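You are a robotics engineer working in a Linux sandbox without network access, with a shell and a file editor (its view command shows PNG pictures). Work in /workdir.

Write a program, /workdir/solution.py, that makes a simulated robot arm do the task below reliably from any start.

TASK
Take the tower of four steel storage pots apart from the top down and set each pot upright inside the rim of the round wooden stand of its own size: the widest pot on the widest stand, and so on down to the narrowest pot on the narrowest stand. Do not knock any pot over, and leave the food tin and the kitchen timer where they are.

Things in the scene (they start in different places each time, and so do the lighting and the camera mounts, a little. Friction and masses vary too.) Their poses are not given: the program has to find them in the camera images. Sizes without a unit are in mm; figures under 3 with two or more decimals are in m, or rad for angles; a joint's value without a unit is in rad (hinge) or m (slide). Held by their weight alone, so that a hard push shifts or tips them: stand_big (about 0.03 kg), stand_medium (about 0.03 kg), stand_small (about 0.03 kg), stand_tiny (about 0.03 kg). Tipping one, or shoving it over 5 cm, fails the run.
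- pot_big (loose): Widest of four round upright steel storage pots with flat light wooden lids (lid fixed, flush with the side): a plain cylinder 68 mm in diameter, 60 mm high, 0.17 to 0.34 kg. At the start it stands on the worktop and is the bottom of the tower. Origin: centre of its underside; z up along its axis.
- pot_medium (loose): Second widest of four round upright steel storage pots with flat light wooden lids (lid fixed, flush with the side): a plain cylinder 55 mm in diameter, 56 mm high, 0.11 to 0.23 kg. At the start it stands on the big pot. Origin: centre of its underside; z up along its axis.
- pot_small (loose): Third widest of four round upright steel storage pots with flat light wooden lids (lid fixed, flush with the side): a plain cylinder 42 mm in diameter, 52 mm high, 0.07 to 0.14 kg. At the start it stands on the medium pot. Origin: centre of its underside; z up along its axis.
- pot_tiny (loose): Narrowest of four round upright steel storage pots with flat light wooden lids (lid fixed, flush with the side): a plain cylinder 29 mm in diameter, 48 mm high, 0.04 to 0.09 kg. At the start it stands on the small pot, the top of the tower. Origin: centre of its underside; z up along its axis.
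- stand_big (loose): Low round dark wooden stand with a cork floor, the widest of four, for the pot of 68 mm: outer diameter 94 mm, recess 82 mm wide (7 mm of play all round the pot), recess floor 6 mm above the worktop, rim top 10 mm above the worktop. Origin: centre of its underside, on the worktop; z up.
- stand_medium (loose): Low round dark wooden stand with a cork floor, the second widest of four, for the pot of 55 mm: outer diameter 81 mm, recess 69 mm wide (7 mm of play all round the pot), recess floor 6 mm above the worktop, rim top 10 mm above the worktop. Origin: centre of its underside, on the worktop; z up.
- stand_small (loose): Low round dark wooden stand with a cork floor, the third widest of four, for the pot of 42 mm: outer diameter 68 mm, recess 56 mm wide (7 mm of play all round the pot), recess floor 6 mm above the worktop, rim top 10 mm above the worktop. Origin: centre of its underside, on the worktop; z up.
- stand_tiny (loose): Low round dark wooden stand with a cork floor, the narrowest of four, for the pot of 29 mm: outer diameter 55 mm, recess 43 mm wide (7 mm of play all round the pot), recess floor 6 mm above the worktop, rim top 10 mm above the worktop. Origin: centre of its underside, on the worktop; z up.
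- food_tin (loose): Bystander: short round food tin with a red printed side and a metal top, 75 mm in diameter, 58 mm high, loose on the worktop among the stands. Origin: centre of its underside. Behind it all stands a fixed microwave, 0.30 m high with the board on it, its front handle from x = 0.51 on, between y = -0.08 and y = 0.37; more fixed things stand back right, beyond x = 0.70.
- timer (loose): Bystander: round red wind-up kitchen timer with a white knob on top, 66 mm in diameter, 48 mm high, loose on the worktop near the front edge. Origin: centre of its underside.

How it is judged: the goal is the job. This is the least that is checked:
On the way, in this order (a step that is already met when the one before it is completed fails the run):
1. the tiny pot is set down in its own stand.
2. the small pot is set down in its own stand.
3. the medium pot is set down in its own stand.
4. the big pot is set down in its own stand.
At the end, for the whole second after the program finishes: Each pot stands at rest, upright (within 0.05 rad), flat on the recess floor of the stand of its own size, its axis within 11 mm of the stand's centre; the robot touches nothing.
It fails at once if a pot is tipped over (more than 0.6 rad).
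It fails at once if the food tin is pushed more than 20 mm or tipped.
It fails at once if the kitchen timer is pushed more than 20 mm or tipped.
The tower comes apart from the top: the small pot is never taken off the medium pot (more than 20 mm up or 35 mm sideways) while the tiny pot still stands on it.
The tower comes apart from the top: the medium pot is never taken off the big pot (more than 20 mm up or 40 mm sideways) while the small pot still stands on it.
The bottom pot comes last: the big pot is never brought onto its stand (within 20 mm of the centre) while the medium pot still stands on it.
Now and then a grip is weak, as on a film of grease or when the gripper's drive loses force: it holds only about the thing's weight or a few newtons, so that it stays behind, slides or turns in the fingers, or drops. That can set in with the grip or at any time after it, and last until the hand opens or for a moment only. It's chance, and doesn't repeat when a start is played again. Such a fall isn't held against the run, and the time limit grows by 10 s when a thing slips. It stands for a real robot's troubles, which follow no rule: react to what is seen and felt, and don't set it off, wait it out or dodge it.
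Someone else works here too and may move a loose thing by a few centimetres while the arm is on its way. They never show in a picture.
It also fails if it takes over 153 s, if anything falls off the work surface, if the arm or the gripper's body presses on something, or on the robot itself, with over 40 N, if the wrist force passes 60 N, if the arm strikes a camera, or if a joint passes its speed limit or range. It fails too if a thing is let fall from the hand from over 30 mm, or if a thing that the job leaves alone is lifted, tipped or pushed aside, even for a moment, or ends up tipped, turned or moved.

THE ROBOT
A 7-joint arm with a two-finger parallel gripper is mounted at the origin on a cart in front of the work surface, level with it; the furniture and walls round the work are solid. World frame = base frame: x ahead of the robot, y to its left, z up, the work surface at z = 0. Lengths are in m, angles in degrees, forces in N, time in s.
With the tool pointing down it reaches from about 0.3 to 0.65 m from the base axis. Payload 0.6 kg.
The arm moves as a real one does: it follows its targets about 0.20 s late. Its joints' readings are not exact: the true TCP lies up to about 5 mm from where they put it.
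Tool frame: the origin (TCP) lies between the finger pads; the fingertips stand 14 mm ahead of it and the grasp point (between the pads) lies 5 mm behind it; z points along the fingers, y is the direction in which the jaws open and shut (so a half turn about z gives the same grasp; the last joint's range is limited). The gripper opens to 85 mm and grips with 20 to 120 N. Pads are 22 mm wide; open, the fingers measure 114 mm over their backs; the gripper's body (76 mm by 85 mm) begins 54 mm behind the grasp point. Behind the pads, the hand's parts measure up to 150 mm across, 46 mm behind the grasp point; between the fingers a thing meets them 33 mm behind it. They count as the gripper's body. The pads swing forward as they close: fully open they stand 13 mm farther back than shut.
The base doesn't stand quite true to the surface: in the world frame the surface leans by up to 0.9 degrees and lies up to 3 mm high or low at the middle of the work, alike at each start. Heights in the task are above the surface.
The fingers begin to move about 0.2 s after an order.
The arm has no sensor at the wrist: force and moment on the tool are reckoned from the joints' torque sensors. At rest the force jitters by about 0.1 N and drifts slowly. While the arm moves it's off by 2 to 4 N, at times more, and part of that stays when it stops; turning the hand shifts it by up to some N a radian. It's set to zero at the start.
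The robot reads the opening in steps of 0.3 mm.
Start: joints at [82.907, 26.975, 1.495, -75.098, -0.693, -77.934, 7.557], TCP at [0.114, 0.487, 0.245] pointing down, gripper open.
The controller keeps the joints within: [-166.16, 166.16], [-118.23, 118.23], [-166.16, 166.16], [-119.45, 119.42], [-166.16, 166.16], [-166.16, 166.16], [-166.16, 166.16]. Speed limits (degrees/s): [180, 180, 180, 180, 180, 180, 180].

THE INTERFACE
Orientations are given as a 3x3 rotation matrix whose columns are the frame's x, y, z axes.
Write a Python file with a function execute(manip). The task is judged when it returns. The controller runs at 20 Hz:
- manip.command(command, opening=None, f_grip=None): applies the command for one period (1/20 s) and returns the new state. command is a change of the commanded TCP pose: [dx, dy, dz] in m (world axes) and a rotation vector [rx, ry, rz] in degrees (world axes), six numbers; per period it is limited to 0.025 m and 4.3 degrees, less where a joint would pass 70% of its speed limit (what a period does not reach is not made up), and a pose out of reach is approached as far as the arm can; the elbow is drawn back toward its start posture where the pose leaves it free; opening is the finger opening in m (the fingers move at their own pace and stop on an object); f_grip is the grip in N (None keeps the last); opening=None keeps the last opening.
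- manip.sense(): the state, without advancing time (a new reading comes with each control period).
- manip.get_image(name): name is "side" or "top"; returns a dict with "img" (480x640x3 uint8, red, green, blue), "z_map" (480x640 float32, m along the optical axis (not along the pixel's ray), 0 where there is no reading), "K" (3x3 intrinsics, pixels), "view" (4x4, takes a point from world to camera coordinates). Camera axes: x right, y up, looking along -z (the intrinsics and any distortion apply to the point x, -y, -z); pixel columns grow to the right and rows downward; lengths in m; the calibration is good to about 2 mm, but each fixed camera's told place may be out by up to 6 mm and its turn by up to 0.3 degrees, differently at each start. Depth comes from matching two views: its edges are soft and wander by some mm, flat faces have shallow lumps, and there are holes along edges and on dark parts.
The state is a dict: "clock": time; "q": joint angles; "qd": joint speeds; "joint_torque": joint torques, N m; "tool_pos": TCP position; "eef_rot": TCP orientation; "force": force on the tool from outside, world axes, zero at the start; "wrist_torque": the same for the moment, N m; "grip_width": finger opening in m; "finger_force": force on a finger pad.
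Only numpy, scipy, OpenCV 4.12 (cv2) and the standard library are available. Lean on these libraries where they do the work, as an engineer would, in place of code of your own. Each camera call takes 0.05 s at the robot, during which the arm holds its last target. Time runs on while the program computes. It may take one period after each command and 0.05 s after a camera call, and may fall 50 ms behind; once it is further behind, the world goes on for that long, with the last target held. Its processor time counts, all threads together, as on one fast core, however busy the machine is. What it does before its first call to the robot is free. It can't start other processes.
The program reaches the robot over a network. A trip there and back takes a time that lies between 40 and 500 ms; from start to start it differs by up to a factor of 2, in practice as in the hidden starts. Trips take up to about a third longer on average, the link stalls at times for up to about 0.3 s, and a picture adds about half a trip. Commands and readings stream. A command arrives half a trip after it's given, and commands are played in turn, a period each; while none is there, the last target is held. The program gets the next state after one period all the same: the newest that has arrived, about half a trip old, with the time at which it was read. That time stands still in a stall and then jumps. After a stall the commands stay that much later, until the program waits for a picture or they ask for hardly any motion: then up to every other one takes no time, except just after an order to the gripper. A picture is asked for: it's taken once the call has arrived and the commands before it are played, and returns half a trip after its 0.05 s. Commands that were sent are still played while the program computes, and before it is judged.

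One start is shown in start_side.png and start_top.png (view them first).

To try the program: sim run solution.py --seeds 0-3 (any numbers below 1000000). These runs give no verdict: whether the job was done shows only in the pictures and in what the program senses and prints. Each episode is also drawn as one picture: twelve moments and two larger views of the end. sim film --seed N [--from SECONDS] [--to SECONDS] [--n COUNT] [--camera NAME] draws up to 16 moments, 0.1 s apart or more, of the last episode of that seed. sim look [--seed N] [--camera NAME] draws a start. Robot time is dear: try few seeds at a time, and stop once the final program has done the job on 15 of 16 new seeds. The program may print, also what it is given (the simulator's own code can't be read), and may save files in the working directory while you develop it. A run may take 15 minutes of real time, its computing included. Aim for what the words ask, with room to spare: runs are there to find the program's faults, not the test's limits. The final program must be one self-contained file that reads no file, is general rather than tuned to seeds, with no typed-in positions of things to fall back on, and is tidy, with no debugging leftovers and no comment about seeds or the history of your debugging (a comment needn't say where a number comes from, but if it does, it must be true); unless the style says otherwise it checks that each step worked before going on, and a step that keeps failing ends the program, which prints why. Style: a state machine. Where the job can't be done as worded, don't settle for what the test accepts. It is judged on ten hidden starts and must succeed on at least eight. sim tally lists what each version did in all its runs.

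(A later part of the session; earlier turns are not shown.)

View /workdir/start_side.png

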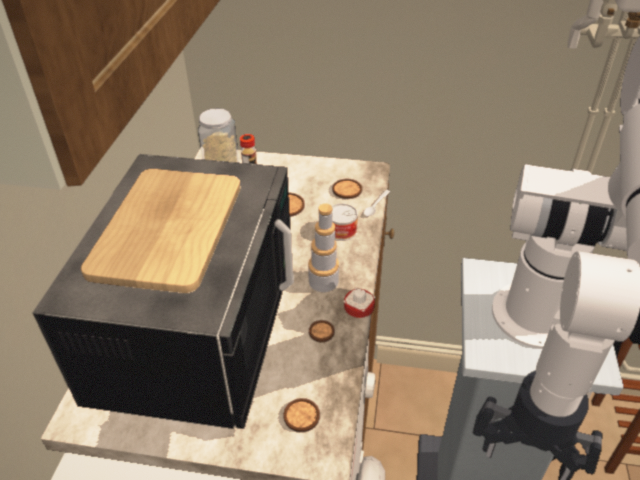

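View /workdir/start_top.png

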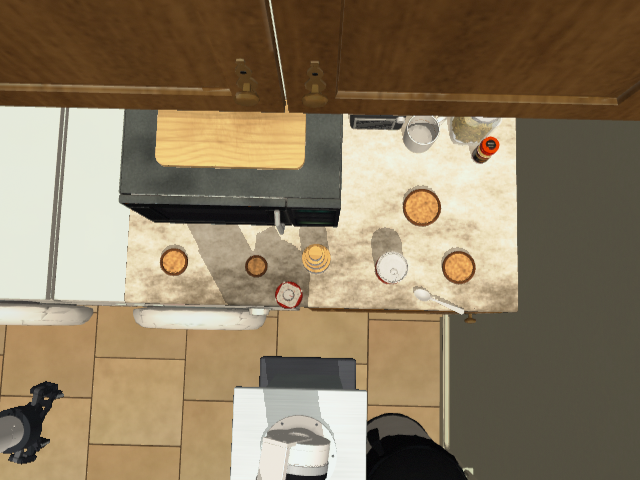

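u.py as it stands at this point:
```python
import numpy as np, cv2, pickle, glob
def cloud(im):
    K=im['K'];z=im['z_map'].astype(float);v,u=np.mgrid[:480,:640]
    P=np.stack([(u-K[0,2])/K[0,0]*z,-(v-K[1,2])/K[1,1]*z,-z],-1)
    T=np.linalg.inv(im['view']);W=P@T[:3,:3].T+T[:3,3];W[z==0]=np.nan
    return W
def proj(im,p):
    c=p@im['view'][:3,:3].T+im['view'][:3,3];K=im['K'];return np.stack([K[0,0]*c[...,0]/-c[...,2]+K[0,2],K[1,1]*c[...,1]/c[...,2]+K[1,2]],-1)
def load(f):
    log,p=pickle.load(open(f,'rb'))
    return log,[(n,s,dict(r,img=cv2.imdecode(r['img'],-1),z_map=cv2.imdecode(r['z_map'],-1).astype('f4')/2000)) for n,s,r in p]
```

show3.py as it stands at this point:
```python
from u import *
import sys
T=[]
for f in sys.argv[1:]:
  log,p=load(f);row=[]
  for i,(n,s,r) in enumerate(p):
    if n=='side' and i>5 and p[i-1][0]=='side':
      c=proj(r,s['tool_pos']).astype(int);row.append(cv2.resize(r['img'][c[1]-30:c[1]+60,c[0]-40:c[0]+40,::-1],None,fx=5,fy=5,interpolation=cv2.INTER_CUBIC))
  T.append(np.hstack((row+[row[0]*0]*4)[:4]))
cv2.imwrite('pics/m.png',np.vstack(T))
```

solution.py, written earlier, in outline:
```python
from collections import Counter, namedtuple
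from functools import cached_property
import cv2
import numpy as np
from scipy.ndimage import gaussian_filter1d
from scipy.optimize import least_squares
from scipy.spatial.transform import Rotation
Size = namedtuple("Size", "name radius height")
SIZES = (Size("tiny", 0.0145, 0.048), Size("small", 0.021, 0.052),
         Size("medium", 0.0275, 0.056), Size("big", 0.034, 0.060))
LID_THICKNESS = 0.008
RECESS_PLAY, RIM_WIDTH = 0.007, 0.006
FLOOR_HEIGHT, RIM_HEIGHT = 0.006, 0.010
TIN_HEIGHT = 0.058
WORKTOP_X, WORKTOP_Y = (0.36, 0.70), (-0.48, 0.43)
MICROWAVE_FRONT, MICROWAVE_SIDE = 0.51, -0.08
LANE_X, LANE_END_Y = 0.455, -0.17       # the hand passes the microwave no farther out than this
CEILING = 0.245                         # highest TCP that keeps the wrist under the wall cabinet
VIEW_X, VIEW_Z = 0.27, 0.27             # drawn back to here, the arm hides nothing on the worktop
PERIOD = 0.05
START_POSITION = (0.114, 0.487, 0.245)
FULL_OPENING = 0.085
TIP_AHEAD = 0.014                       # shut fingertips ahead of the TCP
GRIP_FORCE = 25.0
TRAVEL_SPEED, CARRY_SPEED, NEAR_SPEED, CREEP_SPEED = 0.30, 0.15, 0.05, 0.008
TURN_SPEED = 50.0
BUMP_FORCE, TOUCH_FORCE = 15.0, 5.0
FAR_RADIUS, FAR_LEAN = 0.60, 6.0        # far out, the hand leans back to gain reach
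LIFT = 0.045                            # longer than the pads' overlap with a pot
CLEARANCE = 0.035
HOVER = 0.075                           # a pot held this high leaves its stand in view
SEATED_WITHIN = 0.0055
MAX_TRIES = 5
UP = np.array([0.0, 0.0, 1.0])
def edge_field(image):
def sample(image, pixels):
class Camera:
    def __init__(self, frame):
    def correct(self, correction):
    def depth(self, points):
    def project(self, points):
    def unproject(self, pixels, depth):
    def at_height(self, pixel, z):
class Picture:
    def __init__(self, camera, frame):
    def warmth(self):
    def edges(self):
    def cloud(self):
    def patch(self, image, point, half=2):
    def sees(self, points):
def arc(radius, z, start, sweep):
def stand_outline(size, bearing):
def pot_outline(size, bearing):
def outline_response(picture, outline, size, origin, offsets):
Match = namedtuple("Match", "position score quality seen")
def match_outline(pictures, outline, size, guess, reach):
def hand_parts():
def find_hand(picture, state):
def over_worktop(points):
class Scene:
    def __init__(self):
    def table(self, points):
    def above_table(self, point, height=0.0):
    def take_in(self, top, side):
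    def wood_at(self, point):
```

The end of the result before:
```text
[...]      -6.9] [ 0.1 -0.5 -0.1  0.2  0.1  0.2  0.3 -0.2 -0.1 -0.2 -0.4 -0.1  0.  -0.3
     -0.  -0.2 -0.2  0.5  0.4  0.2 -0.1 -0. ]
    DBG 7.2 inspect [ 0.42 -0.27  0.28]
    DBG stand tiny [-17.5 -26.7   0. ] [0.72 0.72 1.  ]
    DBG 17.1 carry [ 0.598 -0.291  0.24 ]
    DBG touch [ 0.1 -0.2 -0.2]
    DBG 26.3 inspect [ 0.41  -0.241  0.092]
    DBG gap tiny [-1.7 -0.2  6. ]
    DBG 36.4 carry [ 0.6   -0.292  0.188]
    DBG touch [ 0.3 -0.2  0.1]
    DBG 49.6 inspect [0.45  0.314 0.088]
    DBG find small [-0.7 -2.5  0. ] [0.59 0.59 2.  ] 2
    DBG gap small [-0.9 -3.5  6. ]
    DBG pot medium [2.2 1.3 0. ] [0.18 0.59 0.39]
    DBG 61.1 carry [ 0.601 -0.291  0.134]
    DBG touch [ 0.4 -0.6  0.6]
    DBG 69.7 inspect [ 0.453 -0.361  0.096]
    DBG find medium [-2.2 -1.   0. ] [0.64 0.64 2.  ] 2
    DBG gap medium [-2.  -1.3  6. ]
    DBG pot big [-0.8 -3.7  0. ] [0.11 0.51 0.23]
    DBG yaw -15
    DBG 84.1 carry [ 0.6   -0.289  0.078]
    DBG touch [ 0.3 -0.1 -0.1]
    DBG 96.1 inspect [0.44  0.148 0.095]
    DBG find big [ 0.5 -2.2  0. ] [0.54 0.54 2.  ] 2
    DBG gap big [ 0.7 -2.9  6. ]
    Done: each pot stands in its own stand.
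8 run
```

```bash
cd /workdir; cat > lg.py <<'E'
from u import *
import sys
np.set_printoptions(suppress=True,linewidth=200)
log,p=load(sys.argv[1]);a0,a1,k=float(sys.argv[2]),float(sys.argv[3]),int(sys.argv[4])
for a,s in log[::k]:
  if a0<s['clock']<a1: print(round(s['clock'],2),np.round(s['tool_pos']*1000,1),np.round(s['force'],1),np.round(s['wrist_torque'],2),a[1] and round(a[1],4),round(s['grip_width']*1000,1),round(s['finger_force'],1))
E
python3 lg.py data/r_223313554.pkl 36.2 44.5 3; echo; python3 lg.py data/r_223442306.pkl 62.2 65 1; echo;python3 lg.py data/r_223313562.pkl 23.5 26.5 2; python3 show3.py data/r_223313554.pkl data/r_223313562.pkl; grep -A8 "44.9 inspect" o2.txt; python3 -c "
from u import *
log,p=load('data/r_223313554.pkl')
T=[r['img'][...,::-1] for n,s,r in p if 45<s['clock']<47]
cv2.imwrite('pics/m2.png',cv2.resize(np.hstack([t[150:400,150:450] for t in T]),None,fx=3,fy=3))
log,p=load('data/r_223467833.pkl')
F=np.array([s['force'] for a,s in log]);i=np.linalg.norm(F,axis=1).argmax();print(log[i][1]['clock'],F[i])"
```

View /workdir/pics/m.png

View /workdir/pics/m2.png

```text
36.26 [442.8 291.5 141.7] [ 0.1 -2.7  0.6] [-0.46  0.02  0.32] 0.04 45.9 0.0
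36.41 [443.  291.7 141.9] [ 1.7 -2.8 -0.3] [-0.47 -0.18  0.48] None 41.8 13.2
36.56 [443.1 291.6 141.9] [ 0.3 -3.1  1.7] [-0.52 -0.02  0.42] None 41.5 25.4
36.71 [443.  291.5 141.7] [ 2.2 -3.2  0.9] [-0.56 -0.31  0.66] None 41.5 5.0
36.86 [442.8 291.4 141.6] [ 2.1 -3.   0.4] [-0.45 -0.31  0.61] None 41.5 4.3
37.01 [442.8 291.4 141.6] [ 1.9 -3.2  0.7] [-0.5  -0.27  0.61] None 41.5 4.3
37.16 [442.7 291.4 141.6] [ 1.7 -3.1  0.3] [-0.47 -0.28  0.58] None 41.5 4.3
37.31 [442.5 291.3 141.7] [ 1.9 -3.7 -1.3] [-0.42 -0.43  0.72] None 41.5 4.2
37.46 [442.2 291.1 143.2] [ 0.3 -4.4 -0.2] [-0.71 -0.02  0.54] None 41.5 4.1
37.61 [442.6 291.1 149.2] [-0.4 -2.8  0. ] [-0.47  0.08  0.25] None 41.5 3.4
37.76 [442.8 291.2 156.4] [ 0.4 -3.5 -1.3] [-0.38 -0.18  0.44] None 41.5 4.3
37.91 [442.9 291.1 163.5] [ 0.3 -3.5 -1.1] [-0.41 -0.14  0.44] None 41.5 4.3
38.06 [442.5 291.5 170.4] [ 2.1 -3.  -1.1] [-0.4  -0.36  0.67] None 40.5 27.3
38.21 [442.6 291.5 177.5] [-0.4 -3.9 -4.5] [-0.05 -0.37  0.37] None 40.5 27.3
38.36 [442.8 291.5 183.1] [-0.1 -3.5 -0.1] [-0.58  0.05  0.36] None 40.5 27.3
38.63 [442.7 291.3 186.1] [-0.1 -2.4 -0.1] [-0.42  0.05  0.24] None 40.5 27.3
38.78 [442.7 291.3 186.4] [ 0.6 -3.1 -0.7] [-0.47 -0.11  0.45] None 40.5 27.3
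38.93 [442.8 290.3 185.4] [-0.2 -1.4  0.8] [-0.43  0.16  0.21] None 40.5 27.3
39.08 [443.4 280.3 180.8] [ 0.6 -1.9 -0.7] [-0.35 -0.1   0.38] None 40.5 27.3
39.23 [445.2 262.6 178.3] [-0.9 -1.1 -0.6] [-0.22  0.16 -0.  ] None 40.5 27.3
39.38 [447.2 242.  177.4] [ 0.5 -1.5  0.5] [-0.4   0.04  0.26] None 40.5 27.3
39.53 [449.1 221.9 174.3] [ 0.3 -2.7  0.1] [-0.45 -0.    0.31] None 40.5 27.3
39.68 [450.1 205.5 164.2] [ 0.5 -1.2  0.5] [-0.31  0.01  0.22] None 40.5 27.3
39.83 [451.2 191.8 149.1] [ 1.9 -2.9  1.1] [-0.66 -0.1   0.58] None 40.5 27.3
39.98 [452.2 179.2 131.4] [ 0.2 -2.5  0.2] [-0.48  0.06  0.26] None 40.5 27.3
40.13 [453.1 166.8 113.3] [ 1.1 -2.6  2.3] [-0.82  0.19  0.43] None 40.5 27.3
40.28 [454.  154.   98.5] [ 0.8 -2.   0.6] [-0.55  0.08  0.35] None 40.5 27.3
40.43 [457.1 142.7  94.8] [ 0.9 -1.6  0.2] [-0.36 -0.03  0.23] None 40.5 27.3
40.58 [461.1 137.1  97.5] [ 0.  -1.3 -1.3] [-0.09 -0.09  0.11] None 40.5 27.3
40.99 [463.6 134.9 100.9] [-0.3 -2.7 -2.3] [-0.14 -0.16  0.24] None 40.5 27.3
41.14 [463.7 134.8 101.1] [-0.5 -2.8 -2.7] [-0.13 -0.16  0.24] None 40.5 27.3
41.29 [464.1 134.8 100.9] [-0.5 -4.2 -0.9] [-0.54  0.    0.44] None 40.5 27.3
41.44 [465.1 135.1  94.4] [ 0.3 -3.5  1. ] [-0.75  0.15  0.43] None 40.5 27.4
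41.59 [464.6 134.7  83. ] [ 0.3 -4.2  1.4] [-0.92  0.17  0.5 ] None 40.5 27.3
41.74 [464.  135.4  73.1] [ 1.1 -2.7  0.7] [-0.65  0.02  0.47] None 40.5 27.3
41.89 [464.1 135.9  69.1] [-0.1 -4.  -0.3] [-0.65  0.06  0.44] None 40.5 27.3
42.04 [464.3 135.9  68. ] [-0.2 -3.2 -0.7] [-0.48  0.03  0.34] None 40.5 27.3
42.19 [464.4 135.9  67.4] [-0.3 -2.5  0.3] [-0.49  0.14  0.23] None 40.5 27.3
42.34 [464.3 135.8  65.7] [ 0.8 -3.5  0.5] [-0.65 -0.01  0.49] None 40.5 27.3
42.49 [464.2 135.8  63. ] [ 1.  -3.4  0.1] [-0.62 -0.06  0.51] None 40.5 27.3
42.64 [464.2 135.8  60.2] [ 1.9 -4.7  1.8] [-1.04 -0.03  0.79] None 40.5 27.3
42.79 [464.2 135.8  57.4] [ 1.2 -3.5  0.5] [-0.7  -0.05  0.56] None 40.5 27.3
42.94 [464.8 135.9  56.2] [-1.6 -3.5 14. ] [-0.93  0.74  0.65] None 40.5 28.4
43.09 [465.  135.9  56.1] [-4.  -3.1 22.5] [-0.83  1.24  0.67] 0.0425 40.5 29.2
43.24 [464.8 135.9  56.2] [-1.7 -2.1 15.9] [-0.66  0.75  0.59] 0.0483 40.5 28.6
43.39 [463.6 135.4  54.7] [ 1.7 -4.6  0.4] [-0.82 -0.18  0.83] 0.0541 44.3 0.0
43.54 [464.1 135.5  55.4] [ 1.1 -4.1 -0.2] [-0.6  -0.19  0.63] 0.058 50.1 0.0
43.59 [464.1 135.5  55.6] [ 0.7 -3.6 -0.7] [-0.43 -0.22  0.52] None 52.0 0.0
43.84 [464.6 135.6  56.1] [ 0.6 -1.9  1.3] [-0.42 -0.    0.3 ] None 58.1 0.0
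43.99 [464.7 135.7  56.3] [ 1.3 -2.6  0.6] [-0.44 -0.14  0.47] None 58.1 0.0
44.14 [464.7 135.8  56.5] [ 1.3 -3.1 -0.2] [-0.4  -0.22  0.5 ] None 58.1 0.0
44.29 [464.4 135.7  57.6] [ 0.6 -2.1 -2.2] [-0.04 -0.33  0.32] None 58.1 0.0
44.44 [464.2 135.7  64.4] [ 1.2 -2.5 -1.1] [-0.27 -0.27  0.45] None 58.1 0.0

62.24 [440.7 146.   88.7] [-1.9  1.   2.1] [ 0.01 -0.08  0.09] None 57.4 0.1
62.3 [440.7 146.   88.7] [-2.2  2.4  1.9] [ 0.21 -0.01  0.11] None 55.5 0.6
62.35 [440.7 145.8  88.9] [-3.4  2.6  7.3] [ 0.14 -0.14  0.14] None 54.5 25.7
62.4 [440.8 145.8  88.9] [-2.2  2.8  3.3] [-0.01  0.    0.15] 0.0 54.5 26.7
62.44 [440.8 145.8  88.9] [-1.6  2.5  3. ] [-0.02 -0.1   0.15] None 54.5 26.7
62.49 [440.8 145.8  88.9] [-1.6  2.8  3.5] [-0.   -0.11  0.15] None 54.5 26.8
62.55 [440.7 145.7  88.9] [-1.8  2.4  2.9] [-0.01 -0.06  0.14] None 54.5 26.7
62.6 [440.5 145.6  88.7] [-1.6  2.1  1.9] [-0.02 -0.06  0.12] None 54.9 8.5
62.65 [440.1 145.5  88.4] [-1.1  1.7  0.7] [-0.05  0.06  0.1 ] None 55.2 5.4
62.7 [440.  145.5  88.3] [-0.4  1.8  0.5] [-0.03  0.07  0.07] None 55.2 4.9
62.75 [440.  145.5  88.3] [-0.2  1.8  0.3] [-0.04  0.1   0.08] None 55.2 4.8
62.79 [440.  145.5  88.3] [-0.2  1.9  0.1] [-0.07  0.14  0.07] None 55.2 4.8
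62.85 [440.  145.5  88.3] [-0.5  1.7 -0.1] [-0.06  0.16  0.08] None 55.2 4.8
62.9 [440.  145.5  88.3] [-0.   1.8 -0.3] [-0.05  0.15  0.08] None 55.2 4.8
62.95 [440.  145.5  88.4] [-0.1  1.7 -0.5] [-0.06  0.15  0.08] None 55.2 4.7
62.99 [440.  145.4  88.4] [-0.3  1.4 -0.4] [-0.05  0.16  0.07] None 55.2 4.7
63.05 [440.1 145.4  88.4] [-0.6  0.9 -1. ] [-0.07  0.18  0.04] None 55.2 4.7
63.09 [440.1 145.5  88.5] [-0.8  1.1 -1. ] [-0.09  0.18  0.05] None 55.2 4.7
63.14 [440.1 145.4  88.5] [-0.6  1.4 -1.1] [-0.09  0.19  0.06] None 55.2 4.6
63.2 [440.2 145.4  88.6] [-1.   1.1 -0.5] [-0.08  0.13  0.06] None 55.2 4.6
63.24 [440.2 145.4  88.7] [-1.3  0.8 -0.2] [-0.07  0.09  0.06] None 55.2 4.4
63.3 [440.1 145.4  89. ] [-0.8  2.  -0.9] [-0.09  0.11  0.11] None 55.2 4.0
63.34 [439.9 145.4  89.3] [-1.3  2.6 -1.2] [-0.09  0.12  0.14] None 55.2 3.2
63.4 [439.7 145.3  90.7] [-1.2  1.4  0. ] [-0.12  0.07  0.08] None 54.5 3.6
63.45 [439.9 145.3  92.5] [-1.9  1.5 -1.1] [-0.11  0.11  0.13] None 54.2 6.0
63.5 [440.  145.3  94.5] [-1.7  1.4 -1.5] [-0.15  0.12  0.11] None 54.2 5.6
63.54 [440.1 145.3  96.4] [-0.6  0.9 -0.3] [-0.16  0.08  0.06] None 54.2 5.3
63.6 [440.2 145.3  99.1] [-1.7 -0.2 -2.1] [-0.15  0.16  0.03] None 54.2 4.9
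63.64 [440.3 145.4 101. ] [-1.6  0.1 -0.9] [-0.15  0.1   0.05] None 54.2 4.6
63.7 [440.3 145.5 103.7] [ 0.  -0.4 -0.2] [-0.12  0.11 -0.  ] None 54.2 4.3
63.74 [440.2 145.6 105.6] [-2.   1.  -0.4] [-0.17  0.06  0.09] None 54.2 4.2
63.8 [440.2 145.7 108.3] [-1.6  0.2  1.2] [-0.12  0.01  0.04] None 54.2 3.9
63.85 [440.2 145.7 110.6] [-1.4 -1.   0. ] [-0.09  0.05 -0.01] None 54.2 4.5
63.89 [440.1 145.8 112.5] [-1.3  0.2  0.3] [-0.09  0.04  0.03] None 54.2 4.7
63.95 [440.1 145.8 115.3] [-2.2 -1.5 -1.7] [-0.05  0.12 -0.03] None 54.2 4.8
63.99 [440.1 145.8 117.2] [-2.2 -0.3  0.3] [-0.05  0.02  0.02] None 54.2 4.8
64.04 [440.2 145.8 119.6] [-2.5 -0.  -1.5] [-0.05  0.1   0.03] None 54.2 4.8
64.1 [440.2 145.8 122.4] [-1.   0.1 -0.8] [-0.05  0.11  0.01] None 53.9 4.8
64.14 [440.3 145.8 124.3] [-1.   0.5 -2. ] [-0.1   0.17  0.03] None 53.6 4.7
64.2 [440.7 145.6 127.4] [-1.9 -1.1  3.5] [-0.37  0.03  0.06] None 49.1 1.0
64.24 [441.  145.6 129.1] [-2.2  0.8  1.7] [-0.04 -0.04  0.08] None 42.7 0.0
64.3 [440.6 145.8 130.2] [-1.3  1.2  0.8] [-0.05  0.06  0.07] None 33.5 0.0
64.35 [440.6 145.7 130.5] [-1.2 -1.1  2.2] [-0.46  0.15 -0.01] None 25.5 1.4
64.39 [441.1 145.1 130.7] [-0.5  0.2  4.3] [-0.34  0.07  0.06] None 18.8 2.0
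64.45 [441.1 144.8 130.8] [-2.2 -0.   6.7] [-0.42  0.06  0.09] None 9.6 3.6
64.5 [441.4 145.2 130.6] [-1.7  1.5  6. ] [-0.28  0.05  0.12] None 1.6 3.2
64.55 [441.5 145.4 130.5] [-3.2  1.2  8.1] [-0.18  0.3   0.11] None 0.0 4.3
64.59 [441.5 145.4 130.5] [-3.8  1.3  8.9] [-0.18  0.37  0.11] None 0.0 4.8
64.65 [441.5 145.4 130.4] [-4.7  1.6 10. ] [-0.19  0.47  0.13] None 0.0 5.4
64.69 [441.6 145.4 130.4] [-4.7  1.6 10.8] [-0.18  0.47  0.12] None 0.0 5.6
64.75 [441.7 145.4 130.4] [-4.9  1.8 10.6] [-0.14  0.39  0.15] None 0.0 5.5
64.8 [441.7 145.4 130.4] [-4.9  1.9 10. ] [-0.15  0.33  0.15] None 0.0 5.2
64.85 [441.7 145.4 130.4] [-5.1  1.7  9.2] [-0.15  0.38  0.14] None 0.0 4.9
64.9 [441.6 145.3 130.6] [-2.6  0.9  3.1] [-0.19 -0.1   0.11] None 0.0 1.8
64.95 [440.7 145.2 130.9] [-2.6  1.1 -1.9] [-0.07  0.11  0.1 ] None 0.0 0.0

23.52 [ 580.6 -275.5   38.3] [-1.8 -1.5 -1. ] [-0.02  0.01  0.24] None 28.4 19.0
23.62 [ 580.6 -275.4   37.7] [-2.2 -2.2 -1.3] [-0.02 -0.05  0.31] None 28.4 19.0
23.73 [ 580.6 -275.5   37. ] [-2.4 -2.4 -1. ] [-0.01 -0.03  0.33] None 28.4 19.0
23.82 [ 580.6 -275.5   36.3] [-3.5 -2.3 -1.2] [-0.02 -0.05  0.39] None 28.4 19.0
23.93 [ 580.6 -275.5   35.5] [-3.3 -2.4 -0.1] [0.06 0.03 0.38] None 28.4 19.0
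24.02 [ 580.6 -275.5   34.9] [-2.5 -3.2  0. ] [0.06 0.04 0.41] None 28.4 19.0
24.12 [ 580.6 -275.5   34.3] [-2.4 -3.3 -1.9] [-0.03 -0.07  0.41] None 28.4 19.0
24.23 [ 580.7 -275.5   33.7] [-2.7 -2.1 -0.3] [ 0.01 -0.05  0.35] None 28.4 19.2
24.32 [ 581.  -275.7   33.5] [-2.5 -1.5  1.4] [ 0.04 -0.03  0.31] None 28.4 19.4
24.43 [ 581.1 -275.7   32.8] [-1.6 -0.9  1.7] [ 0.01 -0.04  0.19] None 28.4 19.9
24.52 [ 580.9 -275.7   31.9] [-1.8 -2.1  1.9] [ 0.04 -0.05  0.29] None 28.4 20.1
24.62 [ 580.8 -275.7   31.1] [-1.7 -2.8  1.4] [-0.04 -0.07  0.31] None 28.4 20.1
24.73 [ 580.7 -275.7   30.3] [-1.1 -1.7  3.3] [0.05 0.07 0.21] None 28.4 20.0
24.82 [ 580.6 -275.7   29.4] [-2.7 -2.2  2.4] [-0.01 -0.01  0.33] None 28.4 20.0
24.93 [ 580.6 -275.7   28.7] [-4.3 -2.   1.9] [-0.09 -0.09  0.4 ] None 28.4 20.0
25.02 [ 580.6 -275.7   28.1] [-4.3 -1.5  2.6] [-0.08 -0.09  0.39] None 28.4 20.9
25.12 [ 580.9 -275.8   28. ] [-5.1 -0.5  4.8] [-0.07 -0.04  0.36] None 28.4 22.2
25.23 [ 581.3 -276.    27.9] [-4.5 -0.6  7.3] [-0.02 -0.    0.33] 0.0284 28.4 22.8
25.32 [ 581.4 -276.    27.8] [-4.2 -0.4  7.3] [-0.01 -0.    0.31] 0.0321 28.4 19.3
25.43 [ 581.4 -276.    27.8] [-4.2 -0.6  7.2] [-0.   -0.01  0.33] 0.0358 28.4 19.2
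25.52 [ 581.3 -275.5   27.6] [-2.7 -0.4  7.5] [ 0.17 -0.18  0.38] 0.0395 30.0 3.9
25.62 [ 581.2 -274.9   27.4] [-2.7 -0.1  6. ] [ 0.26 -0.18  0.38] 0.0432 33.8 2.9
25.73 [ 580.7 -275.3   27.1] [-1.4 -2.4  4. ] [ 0.16 -0.09  0.34] 0.045 37.6 1.8
25.82 [ 580.4 -274.9   26.9] [-3.2 -2.1  1.1] [ 0.1  -0.11  0.44] None 41.2 0.7
25.93 [ 579.9 -275.2   26.8] [-3.1 -2.9 -2. ] [-0.1  -0.15  0.41] None 45.0 0.0
26.02 [ 580.4 -275.1   27.1] [-3.1 -2.8 -1.5] [-0.05 -0.14  0.45] None 45.0 0.0
26.12 [ 580.3 -275.3   27.2] [-3.2 -2.  -2.1] [-0.13 -0.16  0.36] None 45.0 0.0
26.23 [ 580.1 -275.5   28.3] [-2.8 -1.8 -1.5] [-0.05 -0.1   0.31] None 45.0 0.0
26.32 [ 580.  -275.8   31.8] [-2.4 -1.8 -2.5] [-0.12 -0.14  0.3 ] None 45.0 0.0
26.43 [ 580.2 -276.1   40.1] [-2.4 -1.4 -3.4] [-0.19 -0.22  0.25] None 45.0 0.0
    DBG 44.9 inspect [0.465 0.136 0.116]
    DBG stand tiny [0. 0. 0.] [0.64 0.64 1.  ]
    DBG find tiny [ 9. -2.  0.] [0.17 0.18 0.95] 1
    DBG scan []
    46.7 s, inspect: the tiny pot was not found upright
    DBG 46.7 recover [0.27  0.136 0.27 ]
    DBG 48.2 inspect [0.27  0.136 0.27 ]
    DBG stand tiny [0.  0.3 0. ] [0.64 0.64 1.  ]
    DBG find tiny [0.  0.3 0. ] [0.41 0.41 2.  ] 2
24.5583 [-0.44529504  6.23674136 19.57336649]
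```

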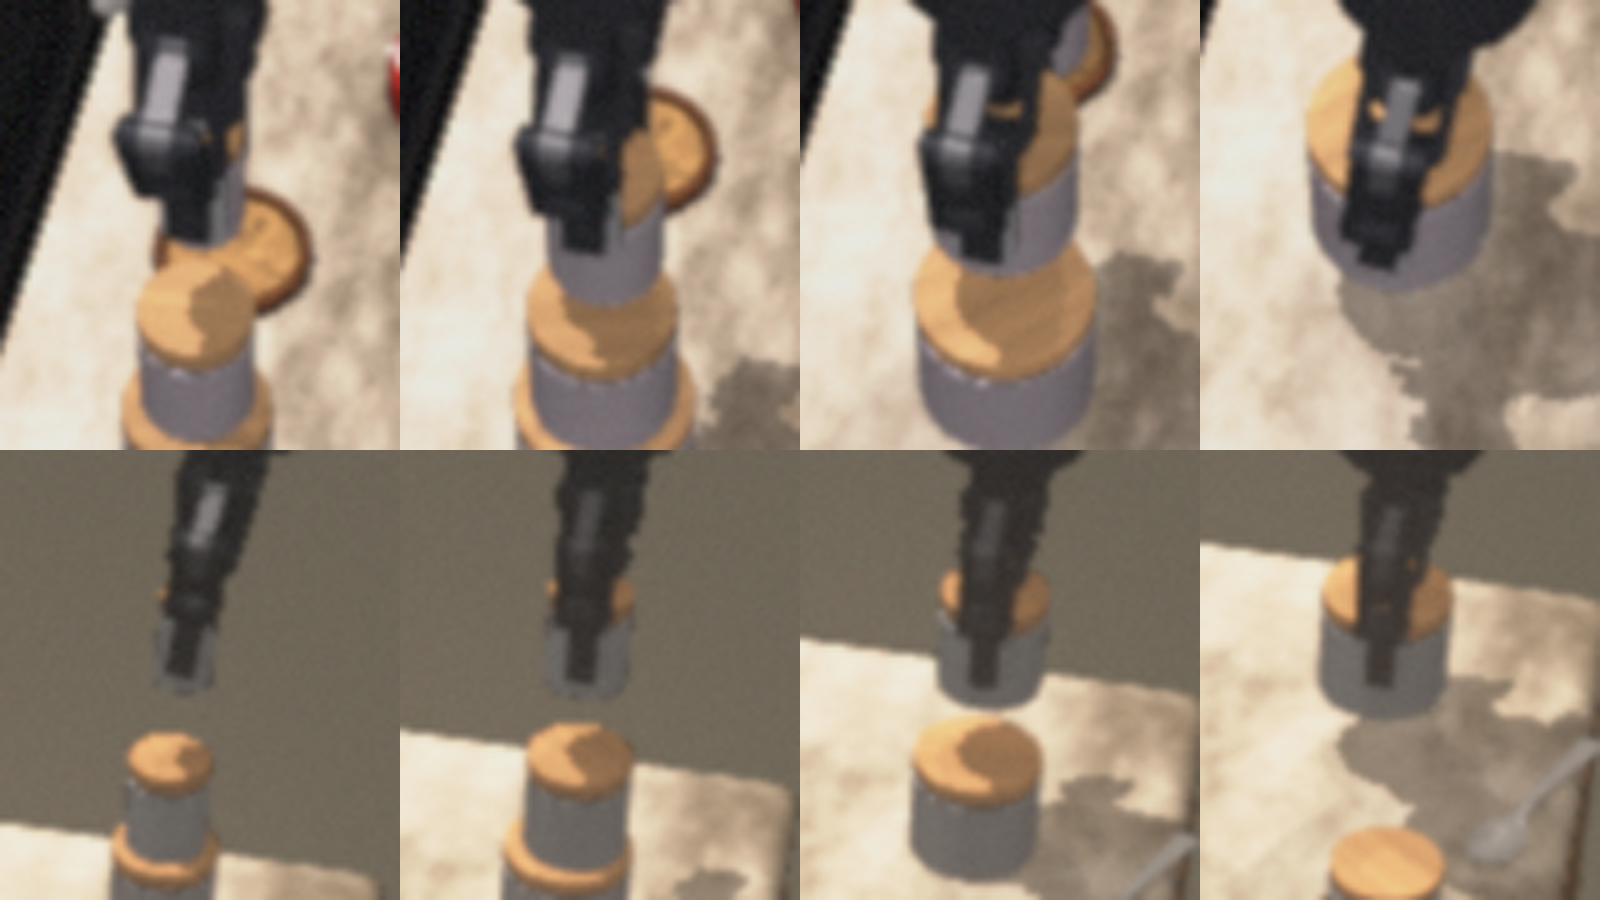

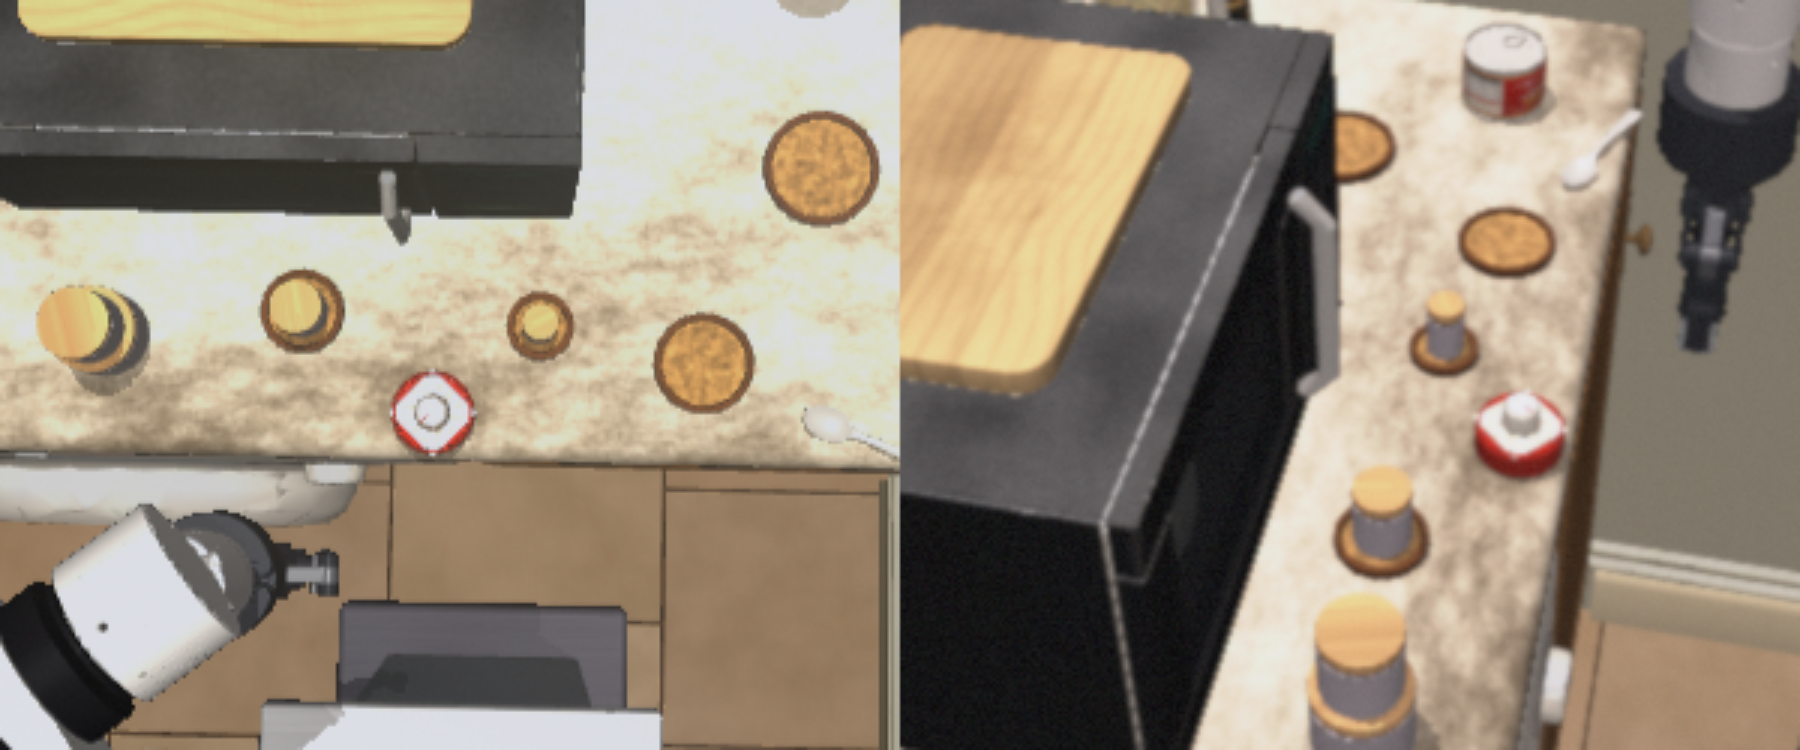

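```bash
cd /workdir; cat > rp.py <<'E'
from u import *
import solution as S, io, contextlib, sys
from solution import *
np.set_printoptions(suppress=True,linewidth=200)
def setup(f):
    log,p=load(f);cams={n:Camera(r) for n,s,r in p[:2]};P=[Picture(cams[n],r) for n,s,r in p]
    sc=Scene();sc.take_in(P[0],P[1]);[sc.find_stand(z) for z in SIZES];sc.find_tower()
    with contextlib.redirect_stdout(io.StringIO()): sc.align([(P[i].camera,*find_hand(P[i],p[i][1])) for i in range(2,6)])
    return log,p,P,sc
def size_of(w): return min(SIZES,key=lambda z:abs(2*z.radius-w))
if __name__=='__main__':
  R=[]
  for f in sorted(glob.glob('data/r_*')):
    log,p,P,sc=setup(f);ff=np.array([s['finger_force'] for a,s in log]);w=np.array([s['grip_width'] for a,s in log]);X=np.array([s['tool_pos'] for a,s in log])
    rel=[i for i in range(1,len(w)-8) if ff[i-1]>15 and ff[i]<=15 and w[i+8]>w[i]+.004 and w[i-1]>.02]
    for i in rel:
        z=size_of(w[i-1]);q=sc.above_table(X[i-1],.006);a=match_outline([P[-2]],pot_outline,z,q,.008);b=match_outline([P[-1]],pot_outline,z,q,.008)
        c=match_outline([P[-2]],stand_outline,z,sc.above_table(q),.008);d=match_outline([P[-1]],stand_outline,z,sc.above_table(q),.008)
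        R.append(np.r_[q[:2],z.radius*2000,[1e3*(m.position-q)[k] for m in (a,b,c,d) for k in (0,1)],a.score,b.score])
    out=[]
    for i,(n,s,r) in enumerate(p):
      if n=='side' and i>5 and p[i-1][0]=='side':
        z=size_of(s['grip_width']);o=s['tool_pos']-grip_height(z)*UP;dz=np.arange(-.004,.047,.001);dx=np.arange(-.004,.0041,.001)
        off=np.stack(np.meshgrid(dx,[0],-dz,indexing='ij'),-1).reshape(-1,3);m,L,r_=outline_response(P[i],pot_outline,z,o,off);sco=(r_@L/L.sum()).reshape(len(dx),-1).max(0)
        out.append('%s %d %.2f/%.2f/%.2f'%(z.name,1e3*dz[sco.argmax()],sco.max(),sco[:9].max(),sco[12:].max()))
    print(f,out, 'ff',sorted(set(np.round(ff[(ff>3)]/2).astype(int)*2)))
  R=np.array(R);print(np.round(R[R[:,1].argsort()],2))
E
python3 rp.py; python3 lg.py data/r_223313562.pkl 14.3 23 6
```

```text
data/r_223313485.pkl ['tiny -1 0.27/0.27/0.14', 'small 0 0.29/0.29/0.21', 'medium 1 0.32/0.32/0.28', 'big 1 0.40/0.40/0.19'] ff [np.int64(4), np.int64(8), np.int64(24), np.int64(26), np.int64(28), np.int64(30)]
data/r_223313537.pkl ['tiny 1 0.26/0.26/0.16', 'small -1 0.23/0.23/0.11', 'medium 0 0.38/0.38/0.18', 'big 0 0.41/0.41/0.27'] ff [np.int64(4), np.int64(10), np.int64(12), np.int64(24), np.int64(26), np.int64(28), np.int64(30), np.int64(32)]
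data/r_223313554.pkl ['tiny -2 0.23/0.23/0.11', 'small 23 0.27/0.13/0.27', 'medium -1 0.38/0.38/0.16', 'big -1 0.39/0.39/0.21'] ff [np.int64(4), np.int64(10), np.int64(12), np.int64(14), np.int64(16), np.int64(24), np.int64(26), np.int64(28), np.int64(30)]
data/r_223313562.pkl ['tiny -1 0.33/0.33/0.18', 'small 2 0.37/0.37/0.27', 'medium 1 0.35/0.35/0.27', 'big 1 0.41/0.41/0.24'] ff [np.int64(4), np.int64(6), np.int64(8), np.int64(20), np.int64(22), np.int64(24), np.int64(26), np.int64(28), np.int64(30)]
data/r_223440272.pkl ['tiny -3 0.29/0.29/0.15', 'small 1 0.35/0.35/0.23', 'medium 2 0.44/0.44/0.30', 'big -1 0.30/0.30/0.19'] ff [np.int64(6), np.int64(12), np.int64(16), np.int64(24), np.int64(26), np.int64(28), np.int64(30)]
data/r_223442306.pkl ['tiny 0 0.32/0.32/0.22', 'small 0 0.40/0.40/0.18', 'medium 0 0.43/0.43/0.25', 'big 0 0.46/0.46/0.21'] ff [np.int64(4), np.int64(6), np.int64(8), np.int64(10), np.int64(16), np.int64(20), np.int64(24), np.int64(26), np.int64(28), np.int64(30)]
data/r_223457374.pkl ['tiny -2 0.25/0.25/0.12', 'small -1 0.27/0.27/0.15', 'medium -1 0.34/0.34/0.18', 'big -1 0.41/0.41/0.24'] ff [np.int64(6), np.int64(8), np.int64(10), np.int64(18), np.int64(24), np.int64(26), np.int64(28), np.int64(30)]
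data/r_223467833.pkl ['tiny -4 0.28/0.28/0.19', 'small -4 0.28/0.28/0.17', 'medium -1 0.21/0.21/0.08', 'big -1 0.28/0.28/0.18'] ff [np.int64(8), np.int64(10), np.int64(16), np.int64(20), np.int64(24), np.int64(26), np.int64(28), np.int64(30)]
[[ 0.47 -0.39 55.    0.    0.75  0.75 -0.5   1.    0.25  0.75 -2.5   0.62  0.64]
 [ 0.45 -0.36 55.   -2.5  -0.25 -2.75 -1.5  -0.5   0.75 -0.5  -0.5   0.61  0.67]
 [ 0.45 -0.35 68.    1.    1.5   1.25 -0.25  0.   -0.5  -0.25 -0.75  0.59  0.63]
 [ 0.47 -0.35 42.    0.    0.5   1.   -2.5  -1.    2.5  -0.25  1.25  0.55  0.6 ]
 [ 0.59 -0.29 68.    0.5   0.    1.   -1.25 -2.75  1.25 -3.    2.25  0.64  0.4 ]
 [ 0.58 -0.28 29.   -1.5  -6.5  -2.75 -7.   -6.   -5.   -6.5  -1.75  0.6   0.49]
 [ 0.6  -0.27 29.   -0.25 -0.25 -1.25  2.25  0.    0.25 -0.25  5.75  0.56  0.11]
 [ 0.59 -0.27 55.    0.5   0.5   1.25 -3.75  0.    0.   -0.25 -2.    0.51  0.22]
 [ 0.62 -0.26 29.    0.5  -1.25 -8.75  0.    0.25  0.25 -9.25 -2.    0.55  0.12]
 [ 0.59 -0.26 29.    0.    0.5   0.    0.5  -0.5   0.25 -0.5   0.75  0.58  0.23]
 [ 0.6  -0.25 68.    0.    0.25  1.75 -1.5  -1.5   0.   -1.5   1.    0.62  0.24]
 [ 0.41 -0.24 29.   -0.5  -0.25 -0.75 -1.25  1.   -0.25  0.5   0.75  0.43  0.6 ]
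 [ 0.43 -0.23 42.    0.   -0.75 -0.5  -2.    0.    1.75 -0.25  0.5   0.37  0.6 ]
 [ 0.43 -0.19 55.   -2.5  -2.   -1.5  -1.75  0.25 -2.75  0.25  0.5   0.23  0.62]
 [ 0.43 -0.19 55.   -0.25 -0.75 -0.5  -1.25  0.25  0.    0.5   0.5   0.3   0.65]
 [ 0.46 -0.06 29.    9.   -2.5  -0.75 -1.25  0.   -1.    0.5  -0.75  0.17  0.65]
 [ 0.46 -0.04 42.    7.   -6.5  -0.5  -2.25  0.    1.5  -0.25  2.75  0.14  0.63]
 [ 0.46 -0.04 42.   -1.25 -0.5  -1.   -1.   -0.75 -0.5   0.   -1.75  0.33  0.63]
 [ 0.45 -0.03 29.    8.25 -2.   -1.5  -1.25 -1.25  1.25 -1.25  3.25  0.2   0.6 ]
 [ 0.46 -0.03 55.    3.5   8.    0.   -2.   -1.    0.25 -1.    1.75  0.16  0.68]
 [ 0.45 -0.02 55.    0.25  0.   -0.25 -1.   -0.25  0.25 -0.25 -1.    0.25  0.64]
 [ 0.45  0.12 29.   -0.5   0.   -1.   -1.5   0.25 -1.5   0.    1.    0.18  0.62]
 [ 0.46  0.12 68.    1.75 -0.5  -0.25 -1.   -0.75  0.   -1.25  1.5   0.21  0.63]
 [ 0.46  0.14 42.   -1.    0.   -1.25 -1.   -0.75 -1.25 -1.    1.5   0.35  0.67]
 [ 0.45  0.15 55.   -1.25 -1.5  -1.   -3.25 -0.25 -0.25 -0.25  1.    0.2   0.67]
 [ 0.46  0.15 42.   -1.   -1.   -1.5  -3.75 -0.25 -0.25 -0.25  0.5   0.24  0.63]
 [ 0.44  0.15 68.   -0.25 -1.5   0.   -3.75 -0.75  0.5  -1.    0.    0.4   0.7 ]
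 [ 0.45  0.29 42.    0.    0.25  0.   -1.25 -0.5   0.25 -0.75 -0.25  0.62  0.6 ]
 [ 0.45  0.29 68.    1.   -1.25  0.75 -4.5   0.5   0.25 -0.25 -0.5   0.52  0.65]
 [ 0.43  0.3  68.    0.5  -2.    0.5  -2.    0.    0.   -0.5  -1.    0.58  0.66]
 [ 0.45  0.31 42.   -0.25 -1.25 -1.   -4.    0.    1.   -0.5   0.5   0.59  0.66]
 [ 0.45  0.32 68.    0.25 -1.25  0.   -4.   -0.25  0.5  -0.25 -0.75  0.55  0.67]]
14.4 [ 448.7 -357.6  196.3] [-2.5 -3.3 -2.4] [-0.1  -0.16  0.41] 0.0299 37.3 0.0
14.7 [ 448.8 -357.6  196.4] [-2.5 -3.2 -1.3] [-0.05 -0.07  0.4 ] None 28.7 7.2
15.0 [ 448.8 -357.6  196.4] [-3.  -2.9 -0.1] [-0.04 -0.1   0.41] None 28.1 25.1
15.3 [ 448.8 -357.7  196.4] [-2.6 -3.   0.2] [-0.06 -0.11  0.39] None 28.4 19.2
15.6 [ 448.8 -357.6  196.3] [-2.4 -2.9 -0.6] [-0.09 -0.07  0.37] None 28.4 19.1
15.9 [ 448.6 -357.4  203.7] [-1.2 -3.3 -4.1] [-0.19 -0.2   0.32] None 28.4 19.0
16.2 [ 448.8 -357.6  217.5] [-2.8 -1.4 -2.1] [-0.11 -0.11  0.28] None 28.4 19.0
16.5 [ 448.8 -357.6  231.7] [-2.9 -3.2 -3.6] [-0.15 -0.21  0.44] None 28.4 19.0
16.94 [ 448.7 -357.5  240.7] [-1.6 -2.7 -2.4] [-0.1  -0.09  0.31] None 28.4 19.0
17.24 [ 449.6 -357.4  240.9] [-3.4 -2.9 -3.1] [-0.16 -0.13  0.37] None 28.4 19.0
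17.54 [ 471.3 -342.9  232.5] [-4.  -2.7 -1. ] [ 0.02 -0.03  0.45] None 28.4 19.0
17.84 [ 503.6 -321.7  225.1] [-3.8 -4.1 -1.8] [ 0.01 -0.13  0.56] None 28.4 19.0
18.14 [ 528.  -307.3  196.8] [-4.4 -2.9 -0.6] [ 0.04 -0.04  0.48] None 28.4 19.0
18.44 [ 548.4 -293.6  160.8] [-3.2 -1.4 -0.9] [-0.04 -0.03  0.32] None 28.4 19.0
18.74 [ 567.9 -279.9  123.9] [-3.7 -1.9  0.1] [0.07 0.06 0.38] None 28.4 19.0
19.04 [ 587.6 -267.3  102.6] [-3.1 -3.9 -1. ] [ 0.09 -0.02  0.52] None 28.4 19.0
19.62 [ 594.3 -263.8  101.8] [-2.6 -2.3 -1.3] [-0.03 -0.05  0.35] None 28.4 19.0
19.93 [ 591.6 -264.8  101.1] [-2.6 -1.7 -2. ] [-0.01 -0.09  0.34] None 28.4 19.0
20.23 [ 582.4 -274.5  105.3] [-3.3 -0.7 -2.9] [-0.2  -0.17  0.25] None 28.4 19.0
20.52 [ 581.4 -275.5  103.9] [-2.9 -3.4 -1.3] [-0.02 -0.08  0.45] None 28.4 19.0
20.82 [ 580.3 -276.    81.7] [-2.8 -2.7  0.1] [0.09 0.08 0.37] None 28.4 19.0
21.12 [ 580.6 -275.6   69.5] [-3.4 -1.4 -3. ] [-0.18 -0.19  0.31] None 28.4 19.0
21.43 [ 580.8 -275.7   67.8] [-3.  -0.8 -1.3] [-0.09 -0.08  0.24] None 28.4 19.0
21.73 [ 580.6 -275.5   62.7] [-3.3 -1.5 -1.1] [-0.04 -0.06  0.33] None 28.4 19.0
22.02 [ 580.6 -275.5   56.8] [-1.5 -1.7 -0.8] [-0.01  0.02  0.23] None 28.4 19.0
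22.32 [ 580.7 -275.5   51.7] [-2.8 -2.3 -1.7] [-0.06 -0.08  0.34] None 28.4 19.0
22.62 [ 580.7 -275.5   45.8] [-2.3 -3.2  0.3] [0.1  0.07 0.39] None 28.4 19.0
22.93 [ 580.6 -275.4   41.4] [-3.6 -2.5 -0.6] [ 0.03 -0.01  0.39] None 28.4 19.0
```

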